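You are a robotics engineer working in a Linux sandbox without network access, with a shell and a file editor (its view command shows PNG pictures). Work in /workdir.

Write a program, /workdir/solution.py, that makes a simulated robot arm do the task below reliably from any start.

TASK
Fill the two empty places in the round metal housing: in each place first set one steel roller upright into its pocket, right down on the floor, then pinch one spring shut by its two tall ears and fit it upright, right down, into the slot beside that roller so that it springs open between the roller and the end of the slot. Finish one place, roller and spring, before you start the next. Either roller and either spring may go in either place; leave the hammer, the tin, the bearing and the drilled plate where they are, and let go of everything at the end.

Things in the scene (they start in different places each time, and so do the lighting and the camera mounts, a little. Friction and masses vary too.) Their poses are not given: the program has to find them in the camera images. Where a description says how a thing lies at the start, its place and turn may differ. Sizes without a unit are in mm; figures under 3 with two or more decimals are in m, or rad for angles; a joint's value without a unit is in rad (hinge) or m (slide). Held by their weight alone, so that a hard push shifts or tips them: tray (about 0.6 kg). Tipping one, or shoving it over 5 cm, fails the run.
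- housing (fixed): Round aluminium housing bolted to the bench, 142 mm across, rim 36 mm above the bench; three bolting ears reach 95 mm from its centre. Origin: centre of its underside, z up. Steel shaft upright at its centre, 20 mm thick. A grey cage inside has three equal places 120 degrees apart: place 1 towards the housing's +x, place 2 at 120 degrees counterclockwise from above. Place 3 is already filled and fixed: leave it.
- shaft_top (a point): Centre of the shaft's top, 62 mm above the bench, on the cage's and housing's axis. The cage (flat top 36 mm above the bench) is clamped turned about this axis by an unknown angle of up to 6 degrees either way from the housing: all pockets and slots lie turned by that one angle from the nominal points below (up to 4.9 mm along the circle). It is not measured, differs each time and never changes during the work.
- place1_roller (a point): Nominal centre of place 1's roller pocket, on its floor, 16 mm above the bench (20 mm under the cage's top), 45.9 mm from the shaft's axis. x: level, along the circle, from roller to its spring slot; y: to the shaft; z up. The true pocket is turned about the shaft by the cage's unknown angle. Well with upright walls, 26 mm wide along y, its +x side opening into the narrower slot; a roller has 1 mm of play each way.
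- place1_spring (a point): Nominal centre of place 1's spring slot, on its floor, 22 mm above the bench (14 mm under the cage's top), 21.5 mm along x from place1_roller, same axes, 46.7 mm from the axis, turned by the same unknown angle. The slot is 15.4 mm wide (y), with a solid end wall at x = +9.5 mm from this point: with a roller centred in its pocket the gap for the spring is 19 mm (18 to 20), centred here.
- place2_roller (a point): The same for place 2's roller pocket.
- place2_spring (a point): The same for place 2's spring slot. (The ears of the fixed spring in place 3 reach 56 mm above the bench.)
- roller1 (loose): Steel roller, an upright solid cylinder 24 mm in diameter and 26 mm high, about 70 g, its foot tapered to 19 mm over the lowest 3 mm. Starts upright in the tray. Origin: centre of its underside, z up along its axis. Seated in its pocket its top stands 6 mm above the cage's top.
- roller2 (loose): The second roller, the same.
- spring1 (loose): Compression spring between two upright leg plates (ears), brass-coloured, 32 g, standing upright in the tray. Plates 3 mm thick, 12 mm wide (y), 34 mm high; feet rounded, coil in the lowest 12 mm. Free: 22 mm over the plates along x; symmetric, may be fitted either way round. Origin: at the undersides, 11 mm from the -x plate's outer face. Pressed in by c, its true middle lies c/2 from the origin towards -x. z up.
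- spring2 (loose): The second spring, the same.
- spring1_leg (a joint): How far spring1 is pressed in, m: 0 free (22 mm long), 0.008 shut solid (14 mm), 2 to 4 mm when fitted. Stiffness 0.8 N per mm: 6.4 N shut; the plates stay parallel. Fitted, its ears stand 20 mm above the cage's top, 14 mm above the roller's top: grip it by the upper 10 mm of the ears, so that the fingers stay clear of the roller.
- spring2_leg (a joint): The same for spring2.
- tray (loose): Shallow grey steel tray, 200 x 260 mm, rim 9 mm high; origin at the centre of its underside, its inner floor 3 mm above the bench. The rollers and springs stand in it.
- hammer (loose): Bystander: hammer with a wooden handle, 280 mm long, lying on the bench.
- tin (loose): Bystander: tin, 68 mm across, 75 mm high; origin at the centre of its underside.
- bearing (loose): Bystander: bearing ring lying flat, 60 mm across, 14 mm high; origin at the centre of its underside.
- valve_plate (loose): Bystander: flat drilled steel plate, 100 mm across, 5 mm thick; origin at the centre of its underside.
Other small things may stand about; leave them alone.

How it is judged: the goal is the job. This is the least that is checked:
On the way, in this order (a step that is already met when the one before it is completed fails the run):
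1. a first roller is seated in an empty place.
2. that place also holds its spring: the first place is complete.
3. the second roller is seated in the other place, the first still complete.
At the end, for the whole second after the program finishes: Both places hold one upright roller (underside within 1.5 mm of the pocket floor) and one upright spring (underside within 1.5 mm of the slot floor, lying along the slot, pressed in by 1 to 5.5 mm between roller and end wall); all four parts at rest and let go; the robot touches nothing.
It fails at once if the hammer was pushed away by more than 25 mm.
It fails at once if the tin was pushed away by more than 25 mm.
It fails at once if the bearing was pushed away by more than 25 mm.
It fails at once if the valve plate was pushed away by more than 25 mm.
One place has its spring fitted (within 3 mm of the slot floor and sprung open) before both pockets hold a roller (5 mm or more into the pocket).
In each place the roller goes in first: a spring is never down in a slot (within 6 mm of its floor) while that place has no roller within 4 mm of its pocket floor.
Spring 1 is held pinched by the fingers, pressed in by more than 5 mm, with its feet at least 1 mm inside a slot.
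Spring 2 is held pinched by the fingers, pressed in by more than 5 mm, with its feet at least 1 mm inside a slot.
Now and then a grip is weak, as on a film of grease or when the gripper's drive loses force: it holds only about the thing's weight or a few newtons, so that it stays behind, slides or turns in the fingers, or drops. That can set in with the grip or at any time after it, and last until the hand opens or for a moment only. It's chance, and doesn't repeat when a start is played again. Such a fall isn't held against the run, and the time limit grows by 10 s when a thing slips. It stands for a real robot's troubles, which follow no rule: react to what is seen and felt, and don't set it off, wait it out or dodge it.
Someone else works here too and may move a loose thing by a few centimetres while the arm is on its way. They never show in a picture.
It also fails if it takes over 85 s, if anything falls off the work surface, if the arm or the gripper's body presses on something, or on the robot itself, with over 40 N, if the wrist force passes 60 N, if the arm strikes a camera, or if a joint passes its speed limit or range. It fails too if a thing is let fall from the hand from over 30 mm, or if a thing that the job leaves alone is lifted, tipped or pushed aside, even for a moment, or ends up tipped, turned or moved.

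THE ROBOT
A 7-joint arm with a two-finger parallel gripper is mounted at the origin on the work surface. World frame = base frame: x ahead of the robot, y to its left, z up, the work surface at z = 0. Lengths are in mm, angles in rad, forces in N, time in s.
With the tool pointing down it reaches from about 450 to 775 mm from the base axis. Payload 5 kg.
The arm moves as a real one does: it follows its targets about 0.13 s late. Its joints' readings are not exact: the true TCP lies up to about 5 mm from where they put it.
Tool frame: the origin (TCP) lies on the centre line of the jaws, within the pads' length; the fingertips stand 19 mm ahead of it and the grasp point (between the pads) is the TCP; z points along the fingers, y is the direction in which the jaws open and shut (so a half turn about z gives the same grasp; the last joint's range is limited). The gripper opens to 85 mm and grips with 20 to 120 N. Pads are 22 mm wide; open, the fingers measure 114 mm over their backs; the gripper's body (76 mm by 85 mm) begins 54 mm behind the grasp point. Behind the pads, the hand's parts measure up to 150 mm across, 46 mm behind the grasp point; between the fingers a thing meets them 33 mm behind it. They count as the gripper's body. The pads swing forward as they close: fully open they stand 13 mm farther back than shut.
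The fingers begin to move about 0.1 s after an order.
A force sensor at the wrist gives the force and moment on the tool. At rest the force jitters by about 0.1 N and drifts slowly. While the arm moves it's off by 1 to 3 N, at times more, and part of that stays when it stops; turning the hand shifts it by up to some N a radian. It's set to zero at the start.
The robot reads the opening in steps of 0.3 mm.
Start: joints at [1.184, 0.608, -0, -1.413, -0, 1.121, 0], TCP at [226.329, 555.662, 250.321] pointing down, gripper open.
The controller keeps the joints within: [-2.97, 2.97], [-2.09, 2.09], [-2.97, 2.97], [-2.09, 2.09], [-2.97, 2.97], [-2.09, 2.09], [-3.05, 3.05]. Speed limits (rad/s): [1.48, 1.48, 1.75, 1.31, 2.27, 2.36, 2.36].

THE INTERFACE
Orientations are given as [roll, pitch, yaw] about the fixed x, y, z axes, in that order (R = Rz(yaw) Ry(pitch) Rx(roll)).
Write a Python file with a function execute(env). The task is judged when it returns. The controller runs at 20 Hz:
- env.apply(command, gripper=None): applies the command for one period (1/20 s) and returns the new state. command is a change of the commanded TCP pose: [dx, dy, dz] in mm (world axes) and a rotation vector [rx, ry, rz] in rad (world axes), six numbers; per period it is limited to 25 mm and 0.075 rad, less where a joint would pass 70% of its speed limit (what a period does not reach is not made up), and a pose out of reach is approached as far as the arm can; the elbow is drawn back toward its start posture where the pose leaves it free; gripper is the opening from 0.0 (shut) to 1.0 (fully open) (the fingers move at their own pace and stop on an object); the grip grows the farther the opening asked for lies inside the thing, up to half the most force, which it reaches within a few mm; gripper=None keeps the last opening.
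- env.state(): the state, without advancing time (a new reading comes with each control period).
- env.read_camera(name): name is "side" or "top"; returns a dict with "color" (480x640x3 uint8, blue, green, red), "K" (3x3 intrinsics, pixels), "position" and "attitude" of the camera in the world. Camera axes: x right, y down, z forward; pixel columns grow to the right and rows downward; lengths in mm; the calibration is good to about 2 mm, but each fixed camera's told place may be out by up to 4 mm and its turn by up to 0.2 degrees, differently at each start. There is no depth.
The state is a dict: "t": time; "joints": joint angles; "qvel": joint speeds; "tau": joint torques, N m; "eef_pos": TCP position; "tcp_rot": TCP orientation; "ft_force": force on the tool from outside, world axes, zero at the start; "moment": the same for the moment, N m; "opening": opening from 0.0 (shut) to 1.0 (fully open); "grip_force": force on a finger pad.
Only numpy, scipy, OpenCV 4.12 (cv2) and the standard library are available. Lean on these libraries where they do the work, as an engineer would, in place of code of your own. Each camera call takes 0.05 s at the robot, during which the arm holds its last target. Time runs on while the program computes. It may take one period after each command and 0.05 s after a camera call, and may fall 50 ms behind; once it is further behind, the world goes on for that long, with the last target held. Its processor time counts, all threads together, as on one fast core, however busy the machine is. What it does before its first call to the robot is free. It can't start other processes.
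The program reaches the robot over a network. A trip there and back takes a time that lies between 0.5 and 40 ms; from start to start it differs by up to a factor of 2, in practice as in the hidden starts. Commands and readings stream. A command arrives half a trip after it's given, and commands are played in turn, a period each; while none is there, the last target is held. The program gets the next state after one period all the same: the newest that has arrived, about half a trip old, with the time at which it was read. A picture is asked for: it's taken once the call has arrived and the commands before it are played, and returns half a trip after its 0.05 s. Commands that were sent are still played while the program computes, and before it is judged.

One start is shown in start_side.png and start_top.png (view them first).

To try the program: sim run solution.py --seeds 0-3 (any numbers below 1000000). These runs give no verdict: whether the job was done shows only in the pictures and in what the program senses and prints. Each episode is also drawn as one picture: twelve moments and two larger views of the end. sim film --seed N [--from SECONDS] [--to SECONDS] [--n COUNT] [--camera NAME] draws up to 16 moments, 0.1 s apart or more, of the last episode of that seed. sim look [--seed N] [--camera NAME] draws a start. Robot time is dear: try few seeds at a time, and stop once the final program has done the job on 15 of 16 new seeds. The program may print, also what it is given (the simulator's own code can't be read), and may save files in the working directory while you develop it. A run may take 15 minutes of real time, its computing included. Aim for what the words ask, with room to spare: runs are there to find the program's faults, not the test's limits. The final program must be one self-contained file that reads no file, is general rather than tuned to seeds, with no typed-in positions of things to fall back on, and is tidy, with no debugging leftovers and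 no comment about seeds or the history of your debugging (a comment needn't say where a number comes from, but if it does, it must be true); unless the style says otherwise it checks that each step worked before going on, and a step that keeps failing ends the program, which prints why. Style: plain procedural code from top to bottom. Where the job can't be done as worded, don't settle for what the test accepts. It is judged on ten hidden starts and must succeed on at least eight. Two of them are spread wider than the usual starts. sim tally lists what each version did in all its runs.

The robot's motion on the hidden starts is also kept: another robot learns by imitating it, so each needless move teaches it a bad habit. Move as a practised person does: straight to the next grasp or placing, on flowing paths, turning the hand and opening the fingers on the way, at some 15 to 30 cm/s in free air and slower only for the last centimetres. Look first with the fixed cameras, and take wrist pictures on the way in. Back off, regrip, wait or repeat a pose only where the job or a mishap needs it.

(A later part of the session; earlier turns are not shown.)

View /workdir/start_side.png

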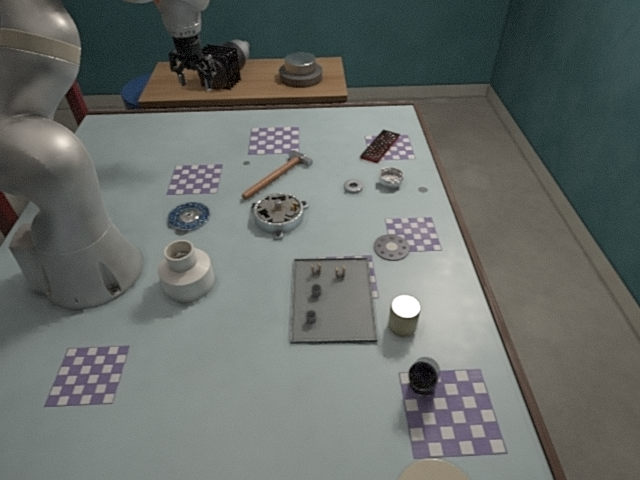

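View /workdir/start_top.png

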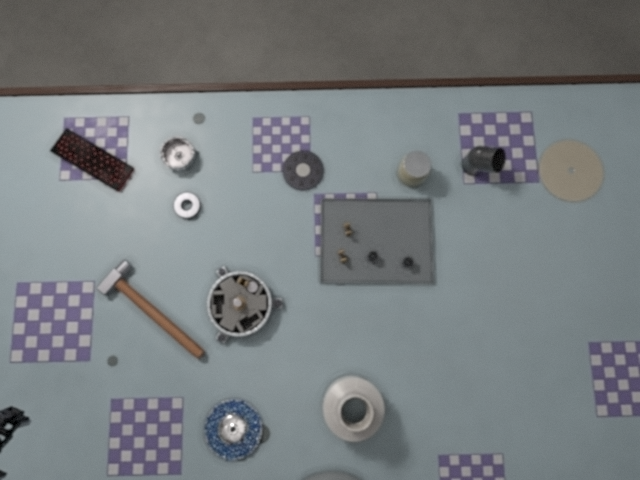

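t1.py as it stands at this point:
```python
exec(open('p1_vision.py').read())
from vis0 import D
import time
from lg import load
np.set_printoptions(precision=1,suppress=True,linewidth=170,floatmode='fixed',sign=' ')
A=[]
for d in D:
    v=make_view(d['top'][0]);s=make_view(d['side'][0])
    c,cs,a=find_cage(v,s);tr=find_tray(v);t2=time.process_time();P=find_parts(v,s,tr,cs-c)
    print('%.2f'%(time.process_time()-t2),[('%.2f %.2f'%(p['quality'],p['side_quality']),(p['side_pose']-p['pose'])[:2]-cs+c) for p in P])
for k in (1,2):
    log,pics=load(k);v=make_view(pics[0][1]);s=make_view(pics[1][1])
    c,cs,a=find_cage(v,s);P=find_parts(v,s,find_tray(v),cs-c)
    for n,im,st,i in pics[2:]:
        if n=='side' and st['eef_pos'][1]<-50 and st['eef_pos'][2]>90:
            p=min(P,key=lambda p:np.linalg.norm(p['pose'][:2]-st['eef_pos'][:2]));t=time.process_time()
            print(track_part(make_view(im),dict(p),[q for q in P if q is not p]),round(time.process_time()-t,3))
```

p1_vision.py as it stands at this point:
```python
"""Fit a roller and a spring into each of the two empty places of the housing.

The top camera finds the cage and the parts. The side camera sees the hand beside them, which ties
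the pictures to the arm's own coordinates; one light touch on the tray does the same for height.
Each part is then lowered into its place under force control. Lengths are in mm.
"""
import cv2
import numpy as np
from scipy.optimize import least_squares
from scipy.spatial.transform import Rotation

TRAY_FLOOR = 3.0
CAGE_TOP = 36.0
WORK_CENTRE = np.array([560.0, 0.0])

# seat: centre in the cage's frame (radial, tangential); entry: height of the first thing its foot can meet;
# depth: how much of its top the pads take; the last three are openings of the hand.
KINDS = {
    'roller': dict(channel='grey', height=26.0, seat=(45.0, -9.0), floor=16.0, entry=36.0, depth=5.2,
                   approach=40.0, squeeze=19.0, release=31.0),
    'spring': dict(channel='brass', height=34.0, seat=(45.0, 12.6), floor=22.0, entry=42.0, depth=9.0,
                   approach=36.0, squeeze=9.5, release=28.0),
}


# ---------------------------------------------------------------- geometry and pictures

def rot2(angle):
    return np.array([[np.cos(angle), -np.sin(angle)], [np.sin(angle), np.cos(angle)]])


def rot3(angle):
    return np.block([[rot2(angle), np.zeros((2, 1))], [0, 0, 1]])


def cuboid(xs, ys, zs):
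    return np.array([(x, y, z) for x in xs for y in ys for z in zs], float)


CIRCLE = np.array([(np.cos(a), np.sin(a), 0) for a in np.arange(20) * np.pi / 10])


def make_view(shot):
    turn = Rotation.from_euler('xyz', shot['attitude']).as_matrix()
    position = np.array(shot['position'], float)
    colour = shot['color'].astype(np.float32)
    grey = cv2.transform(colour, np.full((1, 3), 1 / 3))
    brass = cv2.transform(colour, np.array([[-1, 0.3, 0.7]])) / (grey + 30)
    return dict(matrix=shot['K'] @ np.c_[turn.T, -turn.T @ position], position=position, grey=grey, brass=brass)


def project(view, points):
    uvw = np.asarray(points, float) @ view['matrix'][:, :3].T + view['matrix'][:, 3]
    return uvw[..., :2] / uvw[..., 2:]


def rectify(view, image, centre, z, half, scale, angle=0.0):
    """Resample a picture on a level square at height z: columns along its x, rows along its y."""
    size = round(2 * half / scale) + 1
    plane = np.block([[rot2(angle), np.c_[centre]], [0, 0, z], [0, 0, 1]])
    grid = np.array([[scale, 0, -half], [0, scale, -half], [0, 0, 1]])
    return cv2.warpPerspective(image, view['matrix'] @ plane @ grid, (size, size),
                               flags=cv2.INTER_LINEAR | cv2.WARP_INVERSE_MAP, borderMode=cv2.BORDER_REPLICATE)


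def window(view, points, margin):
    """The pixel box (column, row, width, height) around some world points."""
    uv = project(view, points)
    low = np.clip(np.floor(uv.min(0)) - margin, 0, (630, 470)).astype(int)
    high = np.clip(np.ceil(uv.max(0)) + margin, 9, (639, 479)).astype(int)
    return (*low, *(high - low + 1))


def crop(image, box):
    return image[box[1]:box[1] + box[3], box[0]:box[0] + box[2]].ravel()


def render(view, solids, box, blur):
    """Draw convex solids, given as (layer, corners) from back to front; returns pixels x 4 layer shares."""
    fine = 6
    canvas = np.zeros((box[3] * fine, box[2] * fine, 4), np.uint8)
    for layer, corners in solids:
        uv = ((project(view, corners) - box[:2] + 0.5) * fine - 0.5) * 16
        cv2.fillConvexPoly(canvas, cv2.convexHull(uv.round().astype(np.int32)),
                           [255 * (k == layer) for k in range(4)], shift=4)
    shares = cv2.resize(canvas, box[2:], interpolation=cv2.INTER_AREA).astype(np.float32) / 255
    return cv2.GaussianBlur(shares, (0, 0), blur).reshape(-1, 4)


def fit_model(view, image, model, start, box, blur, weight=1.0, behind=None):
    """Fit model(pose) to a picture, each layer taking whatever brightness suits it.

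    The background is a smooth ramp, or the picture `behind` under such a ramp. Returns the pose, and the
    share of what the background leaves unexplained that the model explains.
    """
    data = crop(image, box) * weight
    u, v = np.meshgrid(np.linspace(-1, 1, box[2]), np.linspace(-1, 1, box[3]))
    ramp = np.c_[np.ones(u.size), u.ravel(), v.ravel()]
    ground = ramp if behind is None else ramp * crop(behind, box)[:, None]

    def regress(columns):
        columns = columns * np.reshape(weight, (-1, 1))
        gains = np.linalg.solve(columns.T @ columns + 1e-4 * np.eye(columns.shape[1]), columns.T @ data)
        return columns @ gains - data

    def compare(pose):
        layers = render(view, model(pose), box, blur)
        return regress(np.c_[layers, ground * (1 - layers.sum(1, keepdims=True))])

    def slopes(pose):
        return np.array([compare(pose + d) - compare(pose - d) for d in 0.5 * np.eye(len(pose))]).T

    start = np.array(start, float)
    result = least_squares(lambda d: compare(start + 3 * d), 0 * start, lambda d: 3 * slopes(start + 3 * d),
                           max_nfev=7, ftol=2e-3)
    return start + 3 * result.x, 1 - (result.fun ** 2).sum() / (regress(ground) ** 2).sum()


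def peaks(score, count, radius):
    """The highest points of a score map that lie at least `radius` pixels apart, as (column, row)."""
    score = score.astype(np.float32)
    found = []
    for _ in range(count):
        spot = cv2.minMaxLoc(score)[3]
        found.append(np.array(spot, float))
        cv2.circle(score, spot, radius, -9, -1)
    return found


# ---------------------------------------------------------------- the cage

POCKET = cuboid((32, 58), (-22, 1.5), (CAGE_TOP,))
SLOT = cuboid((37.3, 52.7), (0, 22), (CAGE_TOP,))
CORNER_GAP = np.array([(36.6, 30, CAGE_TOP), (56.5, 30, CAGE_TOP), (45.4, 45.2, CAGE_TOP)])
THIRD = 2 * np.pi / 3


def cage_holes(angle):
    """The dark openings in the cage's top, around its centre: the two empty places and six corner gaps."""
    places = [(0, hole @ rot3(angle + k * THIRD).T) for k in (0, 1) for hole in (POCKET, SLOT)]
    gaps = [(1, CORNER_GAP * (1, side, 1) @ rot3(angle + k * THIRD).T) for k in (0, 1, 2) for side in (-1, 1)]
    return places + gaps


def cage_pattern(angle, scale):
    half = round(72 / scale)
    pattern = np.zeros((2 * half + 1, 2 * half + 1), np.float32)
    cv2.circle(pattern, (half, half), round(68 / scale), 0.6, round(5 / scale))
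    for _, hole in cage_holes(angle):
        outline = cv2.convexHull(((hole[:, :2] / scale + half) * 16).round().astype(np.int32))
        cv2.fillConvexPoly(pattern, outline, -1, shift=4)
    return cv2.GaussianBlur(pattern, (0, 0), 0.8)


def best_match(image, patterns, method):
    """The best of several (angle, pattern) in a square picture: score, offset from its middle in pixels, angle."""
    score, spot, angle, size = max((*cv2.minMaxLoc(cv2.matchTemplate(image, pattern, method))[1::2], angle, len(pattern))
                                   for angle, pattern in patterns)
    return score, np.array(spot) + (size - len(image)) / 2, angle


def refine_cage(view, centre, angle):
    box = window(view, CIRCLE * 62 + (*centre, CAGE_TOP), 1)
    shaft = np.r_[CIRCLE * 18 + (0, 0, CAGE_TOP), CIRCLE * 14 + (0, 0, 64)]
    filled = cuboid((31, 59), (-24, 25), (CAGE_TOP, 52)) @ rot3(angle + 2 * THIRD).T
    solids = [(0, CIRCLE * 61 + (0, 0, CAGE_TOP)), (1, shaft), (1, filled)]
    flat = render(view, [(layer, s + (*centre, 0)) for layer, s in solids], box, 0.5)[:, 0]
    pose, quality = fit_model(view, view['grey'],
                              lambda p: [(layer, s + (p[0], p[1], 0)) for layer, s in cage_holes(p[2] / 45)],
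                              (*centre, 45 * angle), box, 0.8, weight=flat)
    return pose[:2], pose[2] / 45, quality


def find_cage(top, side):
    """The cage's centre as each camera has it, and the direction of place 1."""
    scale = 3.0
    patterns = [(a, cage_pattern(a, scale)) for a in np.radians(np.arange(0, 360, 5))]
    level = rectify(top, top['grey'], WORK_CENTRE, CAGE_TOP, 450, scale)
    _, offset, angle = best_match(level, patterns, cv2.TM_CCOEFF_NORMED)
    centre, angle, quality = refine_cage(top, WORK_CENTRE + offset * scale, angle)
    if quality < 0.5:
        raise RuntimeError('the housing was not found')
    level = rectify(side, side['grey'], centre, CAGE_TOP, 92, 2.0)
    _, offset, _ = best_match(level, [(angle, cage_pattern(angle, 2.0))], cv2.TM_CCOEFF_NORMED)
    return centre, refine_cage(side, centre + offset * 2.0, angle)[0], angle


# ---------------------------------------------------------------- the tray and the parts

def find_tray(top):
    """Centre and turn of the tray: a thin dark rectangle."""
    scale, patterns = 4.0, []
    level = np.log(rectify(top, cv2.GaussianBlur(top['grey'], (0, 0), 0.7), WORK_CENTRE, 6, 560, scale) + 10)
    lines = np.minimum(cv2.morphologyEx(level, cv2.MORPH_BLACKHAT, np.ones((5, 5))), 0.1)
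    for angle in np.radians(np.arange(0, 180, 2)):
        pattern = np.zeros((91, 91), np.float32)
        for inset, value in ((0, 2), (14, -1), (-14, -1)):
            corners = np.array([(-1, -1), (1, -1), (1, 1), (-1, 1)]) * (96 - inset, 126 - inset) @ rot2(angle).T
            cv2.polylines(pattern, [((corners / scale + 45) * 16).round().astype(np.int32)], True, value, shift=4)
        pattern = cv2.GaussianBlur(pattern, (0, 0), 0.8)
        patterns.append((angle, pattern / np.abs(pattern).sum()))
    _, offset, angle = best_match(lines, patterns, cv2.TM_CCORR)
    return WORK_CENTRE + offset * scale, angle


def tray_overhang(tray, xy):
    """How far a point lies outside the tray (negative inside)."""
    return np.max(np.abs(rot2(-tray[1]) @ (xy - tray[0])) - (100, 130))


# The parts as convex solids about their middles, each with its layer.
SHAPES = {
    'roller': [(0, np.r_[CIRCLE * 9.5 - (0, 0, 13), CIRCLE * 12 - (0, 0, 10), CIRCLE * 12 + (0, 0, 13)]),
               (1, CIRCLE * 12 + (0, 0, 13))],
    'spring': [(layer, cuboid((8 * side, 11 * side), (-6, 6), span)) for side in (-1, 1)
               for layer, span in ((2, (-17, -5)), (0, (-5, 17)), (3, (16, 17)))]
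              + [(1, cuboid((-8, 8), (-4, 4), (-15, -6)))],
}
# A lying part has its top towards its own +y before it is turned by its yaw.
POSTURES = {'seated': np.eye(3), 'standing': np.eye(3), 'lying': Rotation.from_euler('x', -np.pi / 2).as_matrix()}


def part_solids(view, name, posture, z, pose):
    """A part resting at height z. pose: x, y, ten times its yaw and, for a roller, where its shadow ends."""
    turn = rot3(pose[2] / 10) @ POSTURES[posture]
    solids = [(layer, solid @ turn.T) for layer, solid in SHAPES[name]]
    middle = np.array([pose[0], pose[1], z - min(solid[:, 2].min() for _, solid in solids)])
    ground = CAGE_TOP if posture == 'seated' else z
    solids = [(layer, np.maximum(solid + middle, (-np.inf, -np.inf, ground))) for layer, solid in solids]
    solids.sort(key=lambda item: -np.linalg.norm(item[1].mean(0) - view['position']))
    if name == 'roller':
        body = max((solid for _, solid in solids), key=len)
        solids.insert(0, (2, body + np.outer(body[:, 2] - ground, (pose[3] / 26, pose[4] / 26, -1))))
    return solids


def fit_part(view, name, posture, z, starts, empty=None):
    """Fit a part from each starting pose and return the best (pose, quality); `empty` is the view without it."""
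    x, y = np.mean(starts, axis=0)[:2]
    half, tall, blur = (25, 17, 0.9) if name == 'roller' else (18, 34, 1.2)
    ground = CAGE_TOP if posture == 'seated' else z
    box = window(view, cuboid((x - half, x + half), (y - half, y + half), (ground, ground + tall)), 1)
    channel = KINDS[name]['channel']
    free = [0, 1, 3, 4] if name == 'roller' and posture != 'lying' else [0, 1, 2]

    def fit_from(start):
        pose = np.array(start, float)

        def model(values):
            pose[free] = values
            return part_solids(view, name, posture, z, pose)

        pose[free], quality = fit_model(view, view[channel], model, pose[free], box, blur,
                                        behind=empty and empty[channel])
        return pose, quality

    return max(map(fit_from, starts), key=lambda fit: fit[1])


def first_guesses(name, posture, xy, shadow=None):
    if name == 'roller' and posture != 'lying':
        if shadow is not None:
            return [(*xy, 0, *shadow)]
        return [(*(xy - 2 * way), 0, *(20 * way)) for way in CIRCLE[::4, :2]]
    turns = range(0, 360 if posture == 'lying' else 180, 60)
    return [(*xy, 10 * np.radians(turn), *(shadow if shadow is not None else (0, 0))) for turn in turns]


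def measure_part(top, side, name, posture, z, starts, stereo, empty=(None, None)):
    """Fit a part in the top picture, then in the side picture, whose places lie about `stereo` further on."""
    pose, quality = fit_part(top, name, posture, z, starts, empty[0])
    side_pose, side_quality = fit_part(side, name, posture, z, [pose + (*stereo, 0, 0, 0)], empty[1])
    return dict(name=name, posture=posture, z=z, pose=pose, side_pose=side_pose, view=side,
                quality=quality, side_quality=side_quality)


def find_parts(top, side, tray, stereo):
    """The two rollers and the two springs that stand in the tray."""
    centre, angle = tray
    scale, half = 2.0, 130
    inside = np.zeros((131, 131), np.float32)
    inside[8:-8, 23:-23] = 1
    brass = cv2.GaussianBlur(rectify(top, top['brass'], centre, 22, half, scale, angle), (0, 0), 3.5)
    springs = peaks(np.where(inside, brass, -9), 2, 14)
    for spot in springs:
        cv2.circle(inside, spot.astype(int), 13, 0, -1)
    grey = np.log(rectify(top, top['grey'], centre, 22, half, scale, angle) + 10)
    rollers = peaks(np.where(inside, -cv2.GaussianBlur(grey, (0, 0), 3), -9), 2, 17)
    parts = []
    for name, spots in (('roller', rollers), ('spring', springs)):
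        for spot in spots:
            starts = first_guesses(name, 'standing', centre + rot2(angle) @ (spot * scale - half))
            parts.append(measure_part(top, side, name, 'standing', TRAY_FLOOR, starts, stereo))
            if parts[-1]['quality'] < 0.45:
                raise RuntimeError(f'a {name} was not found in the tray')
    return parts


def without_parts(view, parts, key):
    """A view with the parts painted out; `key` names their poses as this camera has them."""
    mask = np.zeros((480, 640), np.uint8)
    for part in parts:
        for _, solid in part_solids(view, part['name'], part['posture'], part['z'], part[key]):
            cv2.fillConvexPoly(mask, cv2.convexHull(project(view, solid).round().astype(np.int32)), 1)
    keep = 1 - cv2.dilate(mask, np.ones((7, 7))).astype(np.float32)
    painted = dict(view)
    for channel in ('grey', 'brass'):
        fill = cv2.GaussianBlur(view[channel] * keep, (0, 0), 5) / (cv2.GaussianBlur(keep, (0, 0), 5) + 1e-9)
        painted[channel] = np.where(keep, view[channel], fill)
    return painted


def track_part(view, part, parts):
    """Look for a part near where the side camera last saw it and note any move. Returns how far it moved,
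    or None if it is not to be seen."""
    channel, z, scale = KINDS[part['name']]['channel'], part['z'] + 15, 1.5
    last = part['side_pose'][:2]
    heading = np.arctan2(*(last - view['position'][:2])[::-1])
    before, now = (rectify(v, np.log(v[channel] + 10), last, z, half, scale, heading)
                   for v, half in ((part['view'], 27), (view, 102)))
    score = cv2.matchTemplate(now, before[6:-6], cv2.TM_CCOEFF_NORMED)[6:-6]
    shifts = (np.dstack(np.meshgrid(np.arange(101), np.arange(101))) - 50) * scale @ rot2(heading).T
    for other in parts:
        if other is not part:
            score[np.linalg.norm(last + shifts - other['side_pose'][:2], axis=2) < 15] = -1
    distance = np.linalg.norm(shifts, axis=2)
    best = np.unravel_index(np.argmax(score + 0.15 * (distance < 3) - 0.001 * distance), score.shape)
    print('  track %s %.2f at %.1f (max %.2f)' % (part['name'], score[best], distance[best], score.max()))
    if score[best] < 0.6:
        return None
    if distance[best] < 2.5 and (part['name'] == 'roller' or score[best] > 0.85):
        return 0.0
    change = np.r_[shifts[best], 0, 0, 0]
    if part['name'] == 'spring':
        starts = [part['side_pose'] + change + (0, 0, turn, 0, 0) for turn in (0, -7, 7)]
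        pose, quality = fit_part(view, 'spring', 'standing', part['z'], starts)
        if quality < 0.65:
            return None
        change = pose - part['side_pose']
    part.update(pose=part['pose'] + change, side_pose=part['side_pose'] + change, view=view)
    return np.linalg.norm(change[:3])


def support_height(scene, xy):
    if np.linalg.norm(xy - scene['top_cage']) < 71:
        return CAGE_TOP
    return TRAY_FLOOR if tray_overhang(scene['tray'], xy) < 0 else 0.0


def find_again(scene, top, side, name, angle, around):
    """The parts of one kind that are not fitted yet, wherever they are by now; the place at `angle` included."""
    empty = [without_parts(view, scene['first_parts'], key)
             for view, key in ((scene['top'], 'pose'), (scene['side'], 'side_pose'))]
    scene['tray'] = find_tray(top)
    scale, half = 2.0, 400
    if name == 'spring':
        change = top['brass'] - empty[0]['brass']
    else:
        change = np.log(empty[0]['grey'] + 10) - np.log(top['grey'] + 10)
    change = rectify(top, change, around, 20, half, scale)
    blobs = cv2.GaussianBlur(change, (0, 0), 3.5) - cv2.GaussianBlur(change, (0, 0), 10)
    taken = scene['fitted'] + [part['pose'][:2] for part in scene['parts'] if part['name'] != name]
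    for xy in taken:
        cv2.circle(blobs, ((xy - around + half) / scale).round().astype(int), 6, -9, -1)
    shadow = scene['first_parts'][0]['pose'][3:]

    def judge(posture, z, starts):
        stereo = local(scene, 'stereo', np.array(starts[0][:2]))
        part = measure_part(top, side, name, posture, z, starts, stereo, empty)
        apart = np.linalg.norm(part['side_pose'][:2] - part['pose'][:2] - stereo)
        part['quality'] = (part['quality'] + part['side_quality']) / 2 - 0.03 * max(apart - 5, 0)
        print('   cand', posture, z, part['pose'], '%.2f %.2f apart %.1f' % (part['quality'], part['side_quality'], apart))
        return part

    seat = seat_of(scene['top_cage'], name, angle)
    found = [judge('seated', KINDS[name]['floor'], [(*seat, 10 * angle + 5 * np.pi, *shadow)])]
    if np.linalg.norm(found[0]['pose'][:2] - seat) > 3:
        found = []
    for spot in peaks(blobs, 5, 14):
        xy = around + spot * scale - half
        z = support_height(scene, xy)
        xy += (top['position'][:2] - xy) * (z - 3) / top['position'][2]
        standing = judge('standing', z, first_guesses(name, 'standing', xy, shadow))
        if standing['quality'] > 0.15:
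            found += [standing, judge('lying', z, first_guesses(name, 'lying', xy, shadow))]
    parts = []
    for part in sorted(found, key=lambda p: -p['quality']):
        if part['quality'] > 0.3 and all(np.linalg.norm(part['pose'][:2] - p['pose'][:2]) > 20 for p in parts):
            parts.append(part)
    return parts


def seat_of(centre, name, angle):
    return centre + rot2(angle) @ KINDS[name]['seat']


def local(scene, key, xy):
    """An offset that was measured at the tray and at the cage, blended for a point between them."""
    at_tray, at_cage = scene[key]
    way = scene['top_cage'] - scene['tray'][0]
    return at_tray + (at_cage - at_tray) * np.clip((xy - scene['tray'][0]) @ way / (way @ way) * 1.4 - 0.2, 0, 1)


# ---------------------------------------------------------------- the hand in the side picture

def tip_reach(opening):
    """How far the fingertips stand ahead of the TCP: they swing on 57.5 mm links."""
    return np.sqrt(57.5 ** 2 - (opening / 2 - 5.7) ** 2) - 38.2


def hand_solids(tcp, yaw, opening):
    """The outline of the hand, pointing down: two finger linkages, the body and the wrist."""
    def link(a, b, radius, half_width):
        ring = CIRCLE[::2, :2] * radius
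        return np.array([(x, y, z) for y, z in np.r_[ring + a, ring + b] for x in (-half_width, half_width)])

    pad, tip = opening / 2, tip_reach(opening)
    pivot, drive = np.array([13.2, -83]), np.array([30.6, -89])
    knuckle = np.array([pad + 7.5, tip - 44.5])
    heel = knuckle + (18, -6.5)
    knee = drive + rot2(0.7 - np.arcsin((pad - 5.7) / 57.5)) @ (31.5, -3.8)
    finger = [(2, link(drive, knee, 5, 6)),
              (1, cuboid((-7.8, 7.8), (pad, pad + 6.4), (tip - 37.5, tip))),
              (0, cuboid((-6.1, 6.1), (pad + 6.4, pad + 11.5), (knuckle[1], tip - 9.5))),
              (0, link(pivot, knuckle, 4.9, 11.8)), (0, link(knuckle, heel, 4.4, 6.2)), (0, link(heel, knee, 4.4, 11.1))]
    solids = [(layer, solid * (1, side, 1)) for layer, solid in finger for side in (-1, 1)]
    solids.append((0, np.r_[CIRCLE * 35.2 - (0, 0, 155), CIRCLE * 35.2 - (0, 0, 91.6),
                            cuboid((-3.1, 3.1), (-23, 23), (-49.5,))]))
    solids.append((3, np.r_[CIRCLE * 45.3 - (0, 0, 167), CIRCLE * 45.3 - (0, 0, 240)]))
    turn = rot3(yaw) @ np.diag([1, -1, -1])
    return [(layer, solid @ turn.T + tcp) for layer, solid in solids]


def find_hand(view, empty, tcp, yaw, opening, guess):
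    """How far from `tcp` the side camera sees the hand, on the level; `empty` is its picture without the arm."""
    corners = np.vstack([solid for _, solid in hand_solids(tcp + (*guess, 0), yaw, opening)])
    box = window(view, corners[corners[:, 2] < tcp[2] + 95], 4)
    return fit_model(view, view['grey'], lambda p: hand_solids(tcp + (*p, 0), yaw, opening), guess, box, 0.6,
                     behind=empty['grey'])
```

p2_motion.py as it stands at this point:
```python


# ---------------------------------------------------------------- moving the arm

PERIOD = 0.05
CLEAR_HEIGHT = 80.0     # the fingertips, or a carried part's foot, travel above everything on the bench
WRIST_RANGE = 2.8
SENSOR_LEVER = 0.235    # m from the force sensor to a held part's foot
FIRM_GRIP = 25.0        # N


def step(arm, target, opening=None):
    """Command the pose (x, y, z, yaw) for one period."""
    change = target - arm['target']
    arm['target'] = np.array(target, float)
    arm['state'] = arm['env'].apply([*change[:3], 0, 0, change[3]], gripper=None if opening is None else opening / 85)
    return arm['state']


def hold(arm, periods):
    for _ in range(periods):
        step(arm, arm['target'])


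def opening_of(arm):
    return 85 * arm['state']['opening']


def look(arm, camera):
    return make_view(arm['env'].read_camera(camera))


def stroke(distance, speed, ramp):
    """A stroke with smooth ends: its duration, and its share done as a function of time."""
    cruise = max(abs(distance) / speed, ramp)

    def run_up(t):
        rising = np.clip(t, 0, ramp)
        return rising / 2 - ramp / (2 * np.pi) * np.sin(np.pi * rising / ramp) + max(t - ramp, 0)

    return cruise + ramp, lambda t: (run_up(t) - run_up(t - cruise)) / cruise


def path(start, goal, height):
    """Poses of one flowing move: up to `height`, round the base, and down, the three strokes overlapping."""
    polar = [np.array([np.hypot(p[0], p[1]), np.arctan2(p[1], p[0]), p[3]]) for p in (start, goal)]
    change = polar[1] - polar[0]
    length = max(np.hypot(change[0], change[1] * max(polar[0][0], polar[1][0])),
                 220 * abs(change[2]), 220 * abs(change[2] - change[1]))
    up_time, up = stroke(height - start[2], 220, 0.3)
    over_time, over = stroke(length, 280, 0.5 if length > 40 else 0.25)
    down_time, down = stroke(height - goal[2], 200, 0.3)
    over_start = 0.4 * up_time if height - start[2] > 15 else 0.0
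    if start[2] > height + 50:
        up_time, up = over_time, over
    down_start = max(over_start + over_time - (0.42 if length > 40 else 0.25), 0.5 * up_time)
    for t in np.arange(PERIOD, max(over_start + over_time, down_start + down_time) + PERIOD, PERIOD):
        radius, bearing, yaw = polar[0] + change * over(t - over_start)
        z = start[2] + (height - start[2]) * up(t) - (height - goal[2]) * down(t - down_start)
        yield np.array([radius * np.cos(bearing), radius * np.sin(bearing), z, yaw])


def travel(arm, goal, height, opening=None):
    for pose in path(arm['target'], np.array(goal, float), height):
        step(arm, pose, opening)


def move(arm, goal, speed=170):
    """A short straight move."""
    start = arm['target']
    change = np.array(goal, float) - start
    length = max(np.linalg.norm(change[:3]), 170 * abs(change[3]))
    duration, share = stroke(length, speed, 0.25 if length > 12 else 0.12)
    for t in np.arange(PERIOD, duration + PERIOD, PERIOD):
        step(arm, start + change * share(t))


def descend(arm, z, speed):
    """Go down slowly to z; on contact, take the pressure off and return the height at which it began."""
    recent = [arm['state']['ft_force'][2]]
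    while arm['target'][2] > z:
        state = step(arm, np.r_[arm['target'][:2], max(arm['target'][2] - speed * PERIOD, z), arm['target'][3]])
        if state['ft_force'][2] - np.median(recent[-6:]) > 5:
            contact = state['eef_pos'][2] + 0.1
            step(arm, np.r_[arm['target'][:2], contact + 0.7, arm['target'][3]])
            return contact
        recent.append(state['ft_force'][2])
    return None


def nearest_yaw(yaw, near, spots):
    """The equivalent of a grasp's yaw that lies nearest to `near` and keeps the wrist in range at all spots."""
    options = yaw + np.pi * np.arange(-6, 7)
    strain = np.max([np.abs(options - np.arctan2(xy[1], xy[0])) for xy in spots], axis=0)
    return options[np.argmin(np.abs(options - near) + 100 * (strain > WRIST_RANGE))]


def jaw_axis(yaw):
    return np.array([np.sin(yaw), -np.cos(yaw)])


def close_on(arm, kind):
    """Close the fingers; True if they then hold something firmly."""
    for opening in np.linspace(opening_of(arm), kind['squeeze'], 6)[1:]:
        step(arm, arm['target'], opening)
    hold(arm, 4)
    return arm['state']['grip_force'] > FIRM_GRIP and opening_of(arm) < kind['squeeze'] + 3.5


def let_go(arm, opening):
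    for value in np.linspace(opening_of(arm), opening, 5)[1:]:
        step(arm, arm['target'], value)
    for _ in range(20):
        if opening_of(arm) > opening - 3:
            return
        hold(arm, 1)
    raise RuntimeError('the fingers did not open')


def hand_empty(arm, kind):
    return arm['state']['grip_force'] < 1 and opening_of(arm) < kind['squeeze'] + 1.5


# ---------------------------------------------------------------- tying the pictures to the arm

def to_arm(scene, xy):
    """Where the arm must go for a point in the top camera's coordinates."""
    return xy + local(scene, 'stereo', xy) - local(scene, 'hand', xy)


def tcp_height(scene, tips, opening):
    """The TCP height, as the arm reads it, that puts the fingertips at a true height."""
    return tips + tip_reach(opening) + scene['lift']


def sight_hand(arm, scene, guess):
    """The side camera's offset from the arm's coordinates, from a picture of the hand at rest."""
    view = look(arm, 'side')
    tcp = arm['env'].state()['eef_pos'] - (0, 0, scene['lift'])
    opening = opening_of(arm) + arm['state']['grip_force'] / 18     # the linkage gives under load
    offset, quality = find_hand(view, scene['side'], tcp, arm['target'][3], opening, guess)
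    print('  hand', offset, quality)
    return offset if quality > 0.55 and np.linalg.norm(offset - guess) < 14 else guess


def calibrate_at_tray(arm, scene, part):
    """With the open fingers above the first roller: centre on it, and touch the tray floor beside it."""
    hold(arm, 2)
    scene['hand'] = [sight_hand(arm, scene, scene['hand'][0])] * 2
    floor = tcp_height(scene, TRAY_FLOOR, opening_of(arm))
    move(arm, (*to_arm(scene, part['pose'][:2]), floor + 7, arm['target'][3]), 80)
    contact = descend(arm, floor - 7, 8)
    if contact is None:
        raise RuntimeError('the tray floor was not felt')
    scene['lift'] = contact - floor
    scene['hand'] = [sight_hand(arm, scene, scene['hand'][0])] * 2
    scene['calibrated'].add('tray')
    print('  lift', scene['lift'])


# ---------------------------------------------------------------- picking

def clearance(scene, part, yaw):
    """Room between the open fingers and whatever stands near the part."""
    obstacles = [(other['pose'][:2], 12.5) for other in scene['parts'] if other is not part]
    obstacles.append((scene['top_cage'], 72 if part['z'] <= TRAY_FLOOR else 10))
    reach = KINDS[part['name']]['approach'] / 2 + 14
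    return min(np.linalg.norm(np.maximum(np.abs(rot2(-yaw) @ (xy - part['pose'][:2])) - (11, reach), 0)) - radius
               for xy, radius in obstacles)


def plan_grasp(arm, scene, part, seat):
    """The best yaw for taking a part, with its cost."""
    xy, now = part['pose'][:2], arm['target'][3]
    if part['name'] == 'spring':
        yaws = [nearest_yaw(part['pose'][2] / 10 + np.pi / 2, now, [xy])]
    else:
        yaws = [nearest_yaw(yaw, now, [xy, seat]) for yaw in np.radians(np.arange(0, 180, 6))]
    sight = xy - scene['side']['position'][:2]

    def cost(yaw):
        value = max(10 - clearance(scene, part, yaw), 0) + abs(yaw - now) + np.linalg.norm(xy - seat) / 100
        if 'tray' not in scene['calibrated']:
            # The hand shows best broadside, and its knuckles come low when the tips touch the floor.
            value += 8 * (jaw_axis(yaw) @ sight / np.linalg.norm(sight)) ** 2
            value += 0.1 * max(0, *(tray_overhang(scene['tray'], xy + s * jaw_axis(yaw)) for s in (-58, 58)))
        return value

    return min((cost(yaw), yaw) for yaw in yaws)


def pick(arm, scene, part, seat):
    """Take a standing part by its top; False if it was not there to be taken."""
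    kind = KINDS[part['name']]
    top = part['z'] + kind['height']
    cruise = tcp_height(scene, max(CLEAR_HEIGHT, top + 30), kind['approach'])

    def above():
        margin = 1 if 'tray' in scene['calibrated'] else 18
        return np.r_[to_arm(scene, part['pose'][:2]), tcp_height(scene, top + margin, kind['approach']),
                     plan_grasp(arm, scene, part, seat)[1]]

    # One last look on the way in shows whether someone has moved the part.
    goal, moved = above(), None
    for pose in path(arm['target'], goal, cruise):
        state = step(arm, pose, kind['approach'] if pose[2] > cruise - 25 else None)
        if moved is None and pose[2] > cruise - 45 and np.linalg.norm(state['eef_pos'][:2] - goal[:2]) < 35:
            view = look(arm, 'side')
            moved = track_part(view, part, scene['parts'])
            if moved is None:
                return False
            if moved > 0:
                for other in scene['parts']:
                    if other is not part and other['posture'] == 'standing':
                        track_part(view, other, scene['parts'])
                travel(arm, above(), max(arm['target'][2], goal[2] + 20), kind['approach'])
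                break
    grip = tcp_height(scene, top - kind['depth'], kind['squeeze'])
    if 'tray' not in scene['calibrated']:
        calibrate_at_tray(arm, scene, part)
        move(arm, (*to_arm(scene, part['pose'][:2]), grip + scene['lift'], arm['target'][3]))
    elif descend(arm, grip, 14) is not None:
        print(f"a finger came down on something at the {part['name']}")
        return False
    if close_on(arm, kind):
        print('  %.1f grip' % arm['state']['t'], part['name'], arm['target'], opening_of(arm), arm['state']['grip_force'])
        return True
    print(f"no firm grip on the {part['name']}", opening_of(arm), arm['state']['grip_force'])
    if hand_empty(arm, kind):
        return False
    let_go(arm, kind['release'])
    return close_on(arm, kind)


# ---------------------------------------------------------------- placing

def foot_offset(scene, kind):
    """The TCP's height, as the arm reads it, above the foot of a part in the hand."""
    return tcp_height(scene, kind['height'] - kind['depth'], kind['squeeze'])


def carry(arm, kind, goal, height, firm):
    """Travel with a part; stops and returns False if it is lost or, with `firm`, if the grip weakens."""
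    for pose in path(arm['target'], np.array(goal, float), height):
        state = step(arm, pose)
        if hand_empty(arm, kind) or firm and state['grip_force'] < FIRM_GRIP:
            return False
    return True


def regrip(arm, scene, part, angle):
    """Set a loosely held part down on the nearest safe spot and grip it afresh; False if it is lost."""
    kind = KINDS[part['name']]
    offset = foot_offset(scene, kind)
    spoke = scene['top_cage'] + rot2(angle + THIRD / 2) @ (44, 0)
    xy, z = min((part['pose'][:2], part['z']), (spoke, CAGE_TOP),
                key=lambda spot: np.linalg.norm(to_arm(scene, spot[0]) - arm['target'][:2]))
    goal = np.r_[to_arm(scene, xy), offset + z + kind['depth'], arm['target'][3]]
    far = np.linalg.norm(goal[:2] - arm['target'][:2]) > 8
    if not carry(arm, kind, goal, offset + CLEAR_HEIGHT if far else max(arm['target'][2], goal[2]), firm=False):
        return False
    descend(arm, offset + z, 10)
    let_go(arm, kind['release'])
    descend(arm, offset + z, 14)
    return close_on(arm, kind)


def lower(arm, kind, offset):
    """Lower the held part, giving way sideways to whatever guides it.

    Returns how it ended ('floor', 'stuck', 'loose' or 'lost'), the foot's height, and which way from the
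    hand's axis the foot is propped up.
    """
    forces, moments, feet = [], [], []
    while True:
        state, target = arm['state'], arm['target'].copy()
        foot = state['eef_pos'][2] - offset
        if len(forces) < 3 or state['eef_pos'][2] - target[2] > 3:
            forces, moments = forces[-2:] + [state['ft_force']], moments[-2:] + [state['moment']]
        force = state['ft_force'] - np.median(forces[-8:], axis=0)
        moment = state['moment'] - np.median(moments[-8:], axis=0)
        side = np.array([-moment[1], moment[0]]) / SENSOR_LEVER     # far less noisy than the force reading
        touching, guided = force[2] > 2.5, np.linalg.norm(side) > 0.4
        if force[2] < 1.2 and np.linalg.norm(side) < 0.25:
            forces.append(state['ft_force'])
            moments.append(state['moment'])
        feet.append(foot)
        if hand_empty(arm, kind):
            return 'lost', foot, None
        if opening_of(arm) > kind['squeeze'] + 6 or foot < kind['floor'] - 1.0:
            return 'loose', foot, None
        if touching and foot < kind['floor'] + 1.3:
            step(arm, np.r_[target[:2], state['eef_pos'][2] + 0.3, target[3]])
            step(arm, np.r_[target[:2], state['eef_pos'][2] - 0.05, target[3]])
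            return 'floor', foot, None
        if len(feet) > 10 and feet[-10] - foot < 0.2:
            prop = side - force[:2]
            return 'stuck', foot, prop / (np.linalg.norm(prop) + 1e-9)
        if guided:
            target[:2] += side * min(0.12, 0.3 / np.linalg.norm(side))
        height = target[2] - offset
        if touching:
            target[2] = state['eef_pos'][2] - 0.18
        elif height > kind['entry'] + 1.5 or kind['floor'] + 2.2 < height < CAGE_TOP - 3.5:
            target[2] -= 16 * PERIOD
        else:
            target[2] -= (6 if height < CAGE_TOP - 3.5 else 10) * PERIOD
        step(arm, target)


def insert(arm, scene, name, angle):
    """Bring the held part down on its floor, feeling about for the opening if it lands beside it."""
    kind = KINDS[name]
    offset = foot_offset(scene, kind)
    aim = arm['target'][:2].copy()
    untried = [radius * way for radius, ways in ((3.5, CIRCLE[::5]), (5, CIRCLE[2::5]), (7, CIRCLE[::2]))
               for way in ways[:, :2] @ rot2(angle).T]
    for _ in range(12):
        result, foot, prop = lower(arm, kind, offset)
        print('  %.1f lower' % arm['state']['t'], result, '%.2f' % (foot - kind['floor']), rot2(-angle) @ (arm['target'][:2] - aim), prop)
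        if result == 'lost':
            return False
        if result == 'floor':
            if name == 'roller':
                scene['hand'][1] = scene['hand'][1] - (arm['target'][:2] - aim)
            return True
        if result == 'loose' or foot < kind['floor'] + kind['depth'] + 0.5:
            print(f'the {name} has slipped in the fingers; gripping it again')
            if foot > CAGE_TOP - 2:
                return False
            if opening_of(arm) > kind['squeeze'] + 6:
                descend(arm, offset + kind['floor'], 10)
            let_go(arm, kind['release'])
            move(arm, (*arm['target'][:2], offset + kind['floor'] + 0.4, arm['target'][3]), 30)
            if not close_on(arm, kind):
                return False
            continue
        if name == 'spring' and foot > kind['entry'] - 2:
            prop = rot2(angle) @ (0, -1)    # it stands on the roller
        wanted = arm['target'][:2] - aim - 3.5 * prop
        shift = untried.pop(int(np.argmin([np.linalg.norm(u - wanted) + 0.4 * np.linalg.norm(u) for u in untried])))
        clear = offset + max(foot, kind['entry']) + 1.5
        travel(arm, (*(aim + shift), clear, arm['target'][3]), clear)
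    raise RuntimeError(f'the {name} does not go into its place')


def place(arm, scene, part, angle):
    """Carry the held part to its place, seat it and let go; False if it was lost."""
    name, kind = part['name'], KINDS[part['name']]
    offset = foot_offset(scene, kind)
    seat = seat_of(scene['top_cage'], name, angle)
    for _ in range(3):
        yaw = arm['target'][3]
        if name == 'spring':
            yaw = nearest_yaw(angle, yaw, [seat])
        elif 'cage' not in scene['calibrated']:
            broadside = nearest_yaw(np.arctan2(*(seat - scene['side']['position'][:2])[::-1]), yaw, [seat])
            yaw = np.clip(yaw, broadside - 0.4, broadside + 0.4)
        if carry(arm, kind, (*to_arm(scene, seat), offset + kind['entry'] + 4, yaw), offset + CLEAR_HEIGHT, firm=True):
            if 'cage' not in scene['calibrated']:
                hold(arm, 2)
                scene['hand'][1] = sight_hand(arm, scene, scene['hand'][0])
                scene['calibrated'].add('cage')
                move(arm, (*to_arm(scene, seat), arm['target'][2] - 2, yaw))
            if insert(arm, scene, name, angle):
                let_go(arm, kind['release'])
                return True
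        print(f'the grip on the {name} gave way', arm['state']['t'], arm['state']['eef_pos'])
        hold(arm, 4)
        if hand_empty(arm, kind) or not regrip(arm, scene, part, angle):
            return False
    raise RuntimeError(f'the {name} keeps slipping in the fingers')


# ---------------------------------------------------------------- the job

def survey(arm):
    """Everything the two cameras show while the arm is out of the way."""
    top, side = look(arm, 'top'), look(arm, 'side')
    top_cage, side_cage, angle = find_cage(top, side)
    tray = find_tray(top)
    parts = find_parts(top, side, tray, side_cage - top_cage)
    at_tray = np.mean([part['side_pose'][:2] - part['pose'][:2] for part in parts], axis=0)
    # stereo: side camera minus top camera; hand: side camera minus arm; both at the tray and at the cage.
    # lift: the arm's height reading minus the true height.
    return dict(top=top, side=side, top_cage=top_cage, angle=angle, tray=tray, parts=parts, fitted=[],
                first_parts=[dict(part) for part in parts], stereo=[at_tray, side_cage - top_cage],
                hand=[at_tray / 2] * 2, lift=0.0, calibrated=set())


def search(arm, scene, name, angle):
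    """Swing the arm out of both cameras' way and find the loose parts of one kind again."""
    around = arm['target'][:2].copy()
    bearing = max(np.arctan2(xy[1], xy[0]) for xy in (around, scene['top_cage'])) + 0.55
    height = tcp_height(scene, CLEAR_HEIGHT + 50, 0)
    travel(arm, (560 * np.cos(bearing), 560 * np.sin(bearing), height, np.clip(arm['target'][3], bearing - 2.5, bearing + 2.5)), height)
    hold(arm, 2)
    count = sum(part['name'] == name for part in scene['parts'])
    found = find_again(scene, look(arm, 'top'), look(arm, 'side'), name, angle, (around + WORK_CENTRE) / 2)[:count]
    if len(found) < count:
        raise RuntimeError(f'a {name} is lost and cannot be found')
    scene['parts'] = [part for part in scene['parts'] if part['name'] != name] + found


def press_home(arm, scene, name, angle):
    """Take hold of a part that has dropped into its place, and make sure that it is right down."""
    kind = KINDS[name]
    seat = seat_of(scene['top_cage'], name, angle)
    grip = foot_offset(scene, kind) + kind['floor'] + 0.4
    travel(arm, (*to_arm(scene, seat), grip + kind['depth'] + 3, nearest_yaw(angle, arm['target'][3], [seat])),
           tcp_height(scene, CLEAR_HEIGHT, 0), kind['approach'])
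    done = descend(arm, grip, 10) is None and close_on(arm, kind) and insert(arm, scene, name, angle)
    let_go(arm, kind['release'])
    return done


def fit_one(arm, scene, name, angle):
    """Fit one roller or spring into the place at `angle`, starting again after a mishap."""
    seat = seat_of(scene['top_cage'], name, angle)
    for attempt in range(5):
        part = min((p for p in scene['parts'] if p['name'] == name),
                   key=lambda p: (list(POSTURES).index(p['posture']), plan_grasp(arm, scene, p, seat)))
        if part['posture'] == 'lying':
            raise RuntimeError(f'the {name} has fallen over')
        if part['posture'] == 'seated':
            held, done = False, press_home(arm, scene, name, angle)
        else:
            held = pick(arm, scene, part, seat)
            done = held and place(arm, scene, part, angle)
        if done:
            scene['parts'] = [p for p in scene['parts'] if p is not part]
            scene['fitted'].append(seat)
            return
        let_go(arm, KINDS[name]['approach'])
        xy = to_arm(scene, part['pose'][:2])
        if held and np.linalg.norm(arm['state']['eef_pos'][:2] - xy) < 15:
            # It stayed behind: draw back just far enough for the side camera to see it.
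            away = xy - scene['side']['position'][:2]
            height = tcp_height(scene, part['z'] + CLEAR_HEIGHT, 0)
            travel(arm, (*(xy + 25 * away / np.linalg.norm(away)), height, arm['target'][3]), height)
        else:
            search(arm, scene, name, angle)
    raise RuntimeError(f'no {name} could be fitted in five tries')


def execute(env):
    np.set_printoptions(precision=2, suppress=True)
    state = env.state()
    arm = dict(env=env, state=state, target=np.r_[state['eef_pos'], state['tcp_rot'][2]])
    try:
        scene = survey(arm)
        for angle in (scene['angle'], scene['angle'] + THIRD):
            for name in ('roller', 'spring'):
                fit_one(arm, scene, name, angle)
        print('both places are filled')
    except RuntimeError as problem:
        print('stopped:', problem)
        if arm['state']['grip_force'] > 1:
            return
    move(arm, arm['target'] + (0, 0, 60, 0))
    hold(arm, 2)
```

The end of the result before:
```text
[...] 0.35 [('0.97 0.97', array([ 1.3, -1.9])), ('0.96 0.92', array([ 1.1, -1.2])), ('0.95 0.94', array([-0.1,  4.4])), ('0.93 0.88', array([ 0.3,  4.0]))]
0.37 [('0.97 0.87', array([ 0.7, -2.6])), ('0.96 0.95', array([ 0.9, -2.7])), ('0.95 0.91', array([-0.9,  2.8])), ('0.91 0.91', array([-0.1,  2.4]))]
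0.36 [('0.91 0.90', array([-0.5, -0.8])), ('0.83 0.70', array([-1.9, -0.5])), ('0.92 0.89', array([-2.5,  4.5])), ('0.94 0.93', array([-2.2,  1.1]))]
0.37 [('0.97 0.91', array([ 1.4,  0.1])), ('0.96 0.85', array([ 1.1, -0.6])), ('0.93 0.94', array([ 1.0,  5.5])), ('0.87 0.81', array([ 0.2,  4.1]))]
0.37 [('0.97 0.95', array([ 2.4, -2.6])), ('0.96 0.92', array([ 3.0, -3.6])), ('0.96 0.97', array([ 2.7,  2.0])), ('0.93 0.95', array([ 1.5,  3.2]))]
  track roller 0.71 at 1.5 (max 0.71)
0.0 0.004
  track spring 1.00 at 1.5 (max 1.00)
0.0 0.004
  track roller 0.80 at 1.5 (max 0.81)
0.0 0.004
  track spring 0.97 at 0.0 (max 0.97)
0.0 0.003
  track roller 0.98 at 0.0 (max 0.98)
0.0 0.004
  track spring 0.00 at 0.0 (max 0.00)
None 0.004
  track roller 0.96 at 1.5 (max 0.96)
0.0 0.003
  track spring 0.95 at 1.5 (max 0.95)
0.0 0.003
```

```bash
cd /workdir; python3 - <<'E'
s=open('p1_vision.py').read()
s=s.replace("rectify(v, np.log(v[channel] + 10), last,","rectify(v, v[channel], last,")
open('p1_vision.py','w').write(s)
s=open('p2_motion.py').read()
s=s.replace("    forces, moments, feet = [], [], []\n","    forces, moments, feet, prop = [], [], [], np.zeros(2)\n")
s=s.replace("""        feet.append(foot)
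""","""        feet.append(foot)
        prop += (side - force[:2]) * max(force[2], 0) ** 2
""").replace("            prop = side - force[:2]\n","")
open('p2_motion.py','w').write(s)
E
cat > mk.py <<'E'
import sys
s=open('p1_vision.py').read()+open('p2_motion.py').read()
for a in sys.argv[1:]:
    if a=='probe.py':
        s=s.replace("* PERIOD\n        step(arm, target)\n","* PERIOD\n        step(arm, target)\n        probe_hook(arm, kind, foot)\n").replace("    aim = arm['target'][:2].copy()\n","    aim = arm['target'][:2].copy(); arm['angle']=angle; arm['aim']=aim\n")
        s=s.replace("            if name == 'roller':\n                scene['hand'][1]","            if False:\n                scene['hand'][1]")
    s+=open(a).read()
open('dev.py','w').write(s+open('rec.py').read())
E
python3 mk.py probe.py; sim run dev.py --seeds 3-6
```

```text
seed 3: ran (12.71 s, 0.5 s of it while the program computed)
  peaks (forces smoothed over 0.04 s; joint_speed as a share of its limit): {'wrist_N': 18.85, 'joint_speed': 0.32}
  printed:
    Traceback (most recent call last):
      File "/workdir/dev.py", line 928, in execute
        try: _execute(r)
             ~~~~~~~~^^^
      File "/workdir/dev.py", line 894, in execute
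        fit_one(arm, scene, name, angle)
        ~~~~~~~^^^^^^^^^^^^^^^^^^^^^^^^^
      File "/workdir/dev.py", line 869, in fit_one
        done = held and place(arm, scene, part, angle)
                        ~~~~~^^^^^^^^^^^^^^^^^^^^^^^^^
      File "/workdir/dev.py", line 805, in place
        if insert(arm, scene, name, angle):
           ~~~~~~^^^^^^^^^^^^^^^^^^^^^^^^^
      File "/workdir/dev.py", line 759, in insert
        result, foot, prop = lower(arm, kind, offset)
                             ~~~~~^^^^^^^^^^^^^^^^^^^
      File "/workdir/dev.py", line 748, in lower
        probe_hook(arm, kind, foot)
        ~~~~~~~~~~^^^^^^^^^^^^^^^^^
      File "/workdir/dev.py", line 911, in probe_hook
        if -s * side_force(st['moment'] - m0) @ d > 0.8: break
                ^^^^^^^^^^
    NameError: name 'side_force' is not defined
      track roller 0.98 at 0.0 (max 0.98)
      hand [-1.7  -5.49] 0.7803449912810202
      hand [-1.89 -4.12] 0.7218589566793847
      lift 2.6487630176252708
      7.7 grip roller [ 531.73 -276.95   45.62    1.57] 20.101405152224824 51.983038627076894
      hand [-0.55 -6.33] 0.9026205774368875
    log 4 414882
seed 4: ran (12.84 s, 0.43 s of it while the program computed)
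  peaks (forces smoothed over 0.04 s; joint_speed as a share of its limit): {'wrist_N': 26.31, 'joint_speed': 0.33}
  printed:
    Traceback (most recent call last):
      File "/workdir/dev.py", line 928, in execute
        try: _execute(r)
             ~~~~~~~~^^^
      File "/workdir/dev.py", line 894, in execute
        fit_one(arm, scene, name, angle)
        ~~~~~~~^^^^^^^^^^^^^^^^^^^^^^^^^
      File "/workdir/dev.py", line 869, in fit_one
        done = held and place(arm, scene, part, angle)
                        ~~~~~^^^^^^^^^^^^^^^^^^^^^^^^^
      File "/workdir/dev.py", line 805, in place
        if insert(arm, scene, name, angle):
           ~~~~~~^^^^^^^^^^^^^^^^^^^^^^^^^
      File "/workdir/dev.py", line 759, in insert
        result, foot, prop = lower(arm, kind, offset)
                             ~~~~~^^^^^^^^^^^^^^^^^^^
      File "/workdir/dev.py", line 748, in lower
        probe_hook(arm, kind, foot)
        ~~~~~~~~~~^^^^^^^^^^^^^^^^^
      File "/workdir/dev.py", line 911, in probe_hook
        if -s * side_force(st['moment'] - m0) @ d > 0.8: break
                ^^^^^^^^^^
    NameError: name 'side_force' is not defined
      track roller 0.99 at 0.0 (max 0.99)
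      hand [-4.13 -5.62] 0.889678892964508
      hand [-4.27 -4.07] 0.8398454750635057
      lift 2.2878625440213263
      7.3 grip roller [ 522.66 -174.77   45.26    1.57] 20.101405152224824 52.35764818266034
      hand [-3.73 -2.67] 0.8246138519894611
    log 3 392590
seed 5: ran (12.16 s, 0.53 s of it while the program computed)
  peaks (forces smoothed over 0.04 s; joint_speed as a share of its limit): {'wrist_N': 20.84, 'joint_speed': 0.31}
  printed:
    Traceback (most recent call last):
      File "/workdir/dev.py", line 928, in execute
        try: _execute(r)
             ~~~~~~~~^^^
      File "/workdir/dev.py", line 894, in execute
        fit_one(arm, scene, name, angle)
        ~~~~~~~^^^^^^^^^^^^^^^^^^^^^^^^^
      File "/workdir/dev.py", line 869, in fit_one
        done = held and place(arm, scene, part, angle)
                        ~~~~~^^^^^^^^^^^^^^^^^^^^^^^^^
      File "/workdir/dev.py", line 805, in place
        if insert(arm, scene, name, angle):
           ~~~~~~^^^^^^^^^^^^^^^^^^^^^^^^^
      File "/workdir/dev.py", line 759, in insert
        result, foot, prop = lower(arm, kind, offset)
                             ~~~~~^^^^^^^^^^^^^^^^^^^
      File "/workdir/dev.py", line 748, in lower
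        probe_hook(arm, kind, foot)
        ~~~~~~~~~~^^^^^^^^^^^^^^^^^
      File "/workdir/dev.py", line 911, in probe_hook
        if -s * side_force(st['moment'] - m0) @ d > 0.8: break
                ^^^^^^^^^^
    NameError: name 'side_force' is not defined
      track roller 1.00 at 0.0 (max 1.00)
      hand [-2.88 -4.92] 0.9053025649484517
      hand [-2.67 -3.39] 0.8710554463347182
      lift 2.6994584347814765
      7.2 grip roller [ 604.18 -144.39   45.67    1.47] 20.101405152224824 51.744470950216055
      hand [-1.41 -1.62] 0.8856376635085176
    log 5 400859
seed 6: ran (13.32 s, 0.53 s of it while the program computed)
  peaks (forces smoothed over 0.04 s; joint_speed as a share of its limit): {'wrist_N': 15.78, 'joint_speed': 0.3}
  printed:
    Traceback (most recent call last):
      File "/workdir/dev.py", line 928, in execute
        try: _execute(r)
             ~~~~~~~~^^^
      File "/workdir/dev.py", line 894, in execute
        fit_one(arm, scene, name, angle)
        ~~~~~~~^^^^^^^^^^^^^^^^^^^^^^^^^
      File "/workdir/dev.py", line 869, in fit_one
        done = held and place(arm, scene, part, angle)
                        ~~~~~^^^^^^^^^^^^^^^^^^^^^^^^^
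      File "/workdir/dev.py", line 805, in place
        if insert(arm, scene, name, angle):
           ~~~~~~^^^^^^^^^^^^^^^^^^^^^^^^^
      File "/workdir/dev.py", line 759, in insert
        result, foot, prop = lower(arm, kind, offset)
                             ~~~~~^^^^^^^^^^^^^^^^^^^
      File "/workdir/dev.py", line 748, in lower
        probe_hook(arm, kind, foot)
        ~~~~~~~~~~^^^^^^^^^^^^^^^^^
      File "/workdir/dev.py", line 911, in probe_hook
        if -s * side_force(st['moment'] - m0) @ d > 0.8: break
                ^^^^^^^^^^
    NameError: name 'side_force' is not defined
      track roller 0.63 at 2.1 (max 0.63)
      hand [-0.76 -2.73] 0.8036064394537672
      hand [-0.94 -1.44] 0.7895375290926202
      lift 3.053288738543479
      7.6 grip roller [ 638.15 -192.02   46.03    1.57] 20.101405152224824 51.422641585813835
      hand [ 0.62 -0.03] 0.8708496047410634
    log 6 428910
seed 3 drawn, picture: /workdir/pics/film_17_3.png
seed 4 drawn, picture: /workdir/pics/film_17_4.png
seed 5 drawn, picture: /workdir/pics/film_17_5.png
seed 6 drawn, picture: /workdir/pics/film_17_6.png
4 run
```

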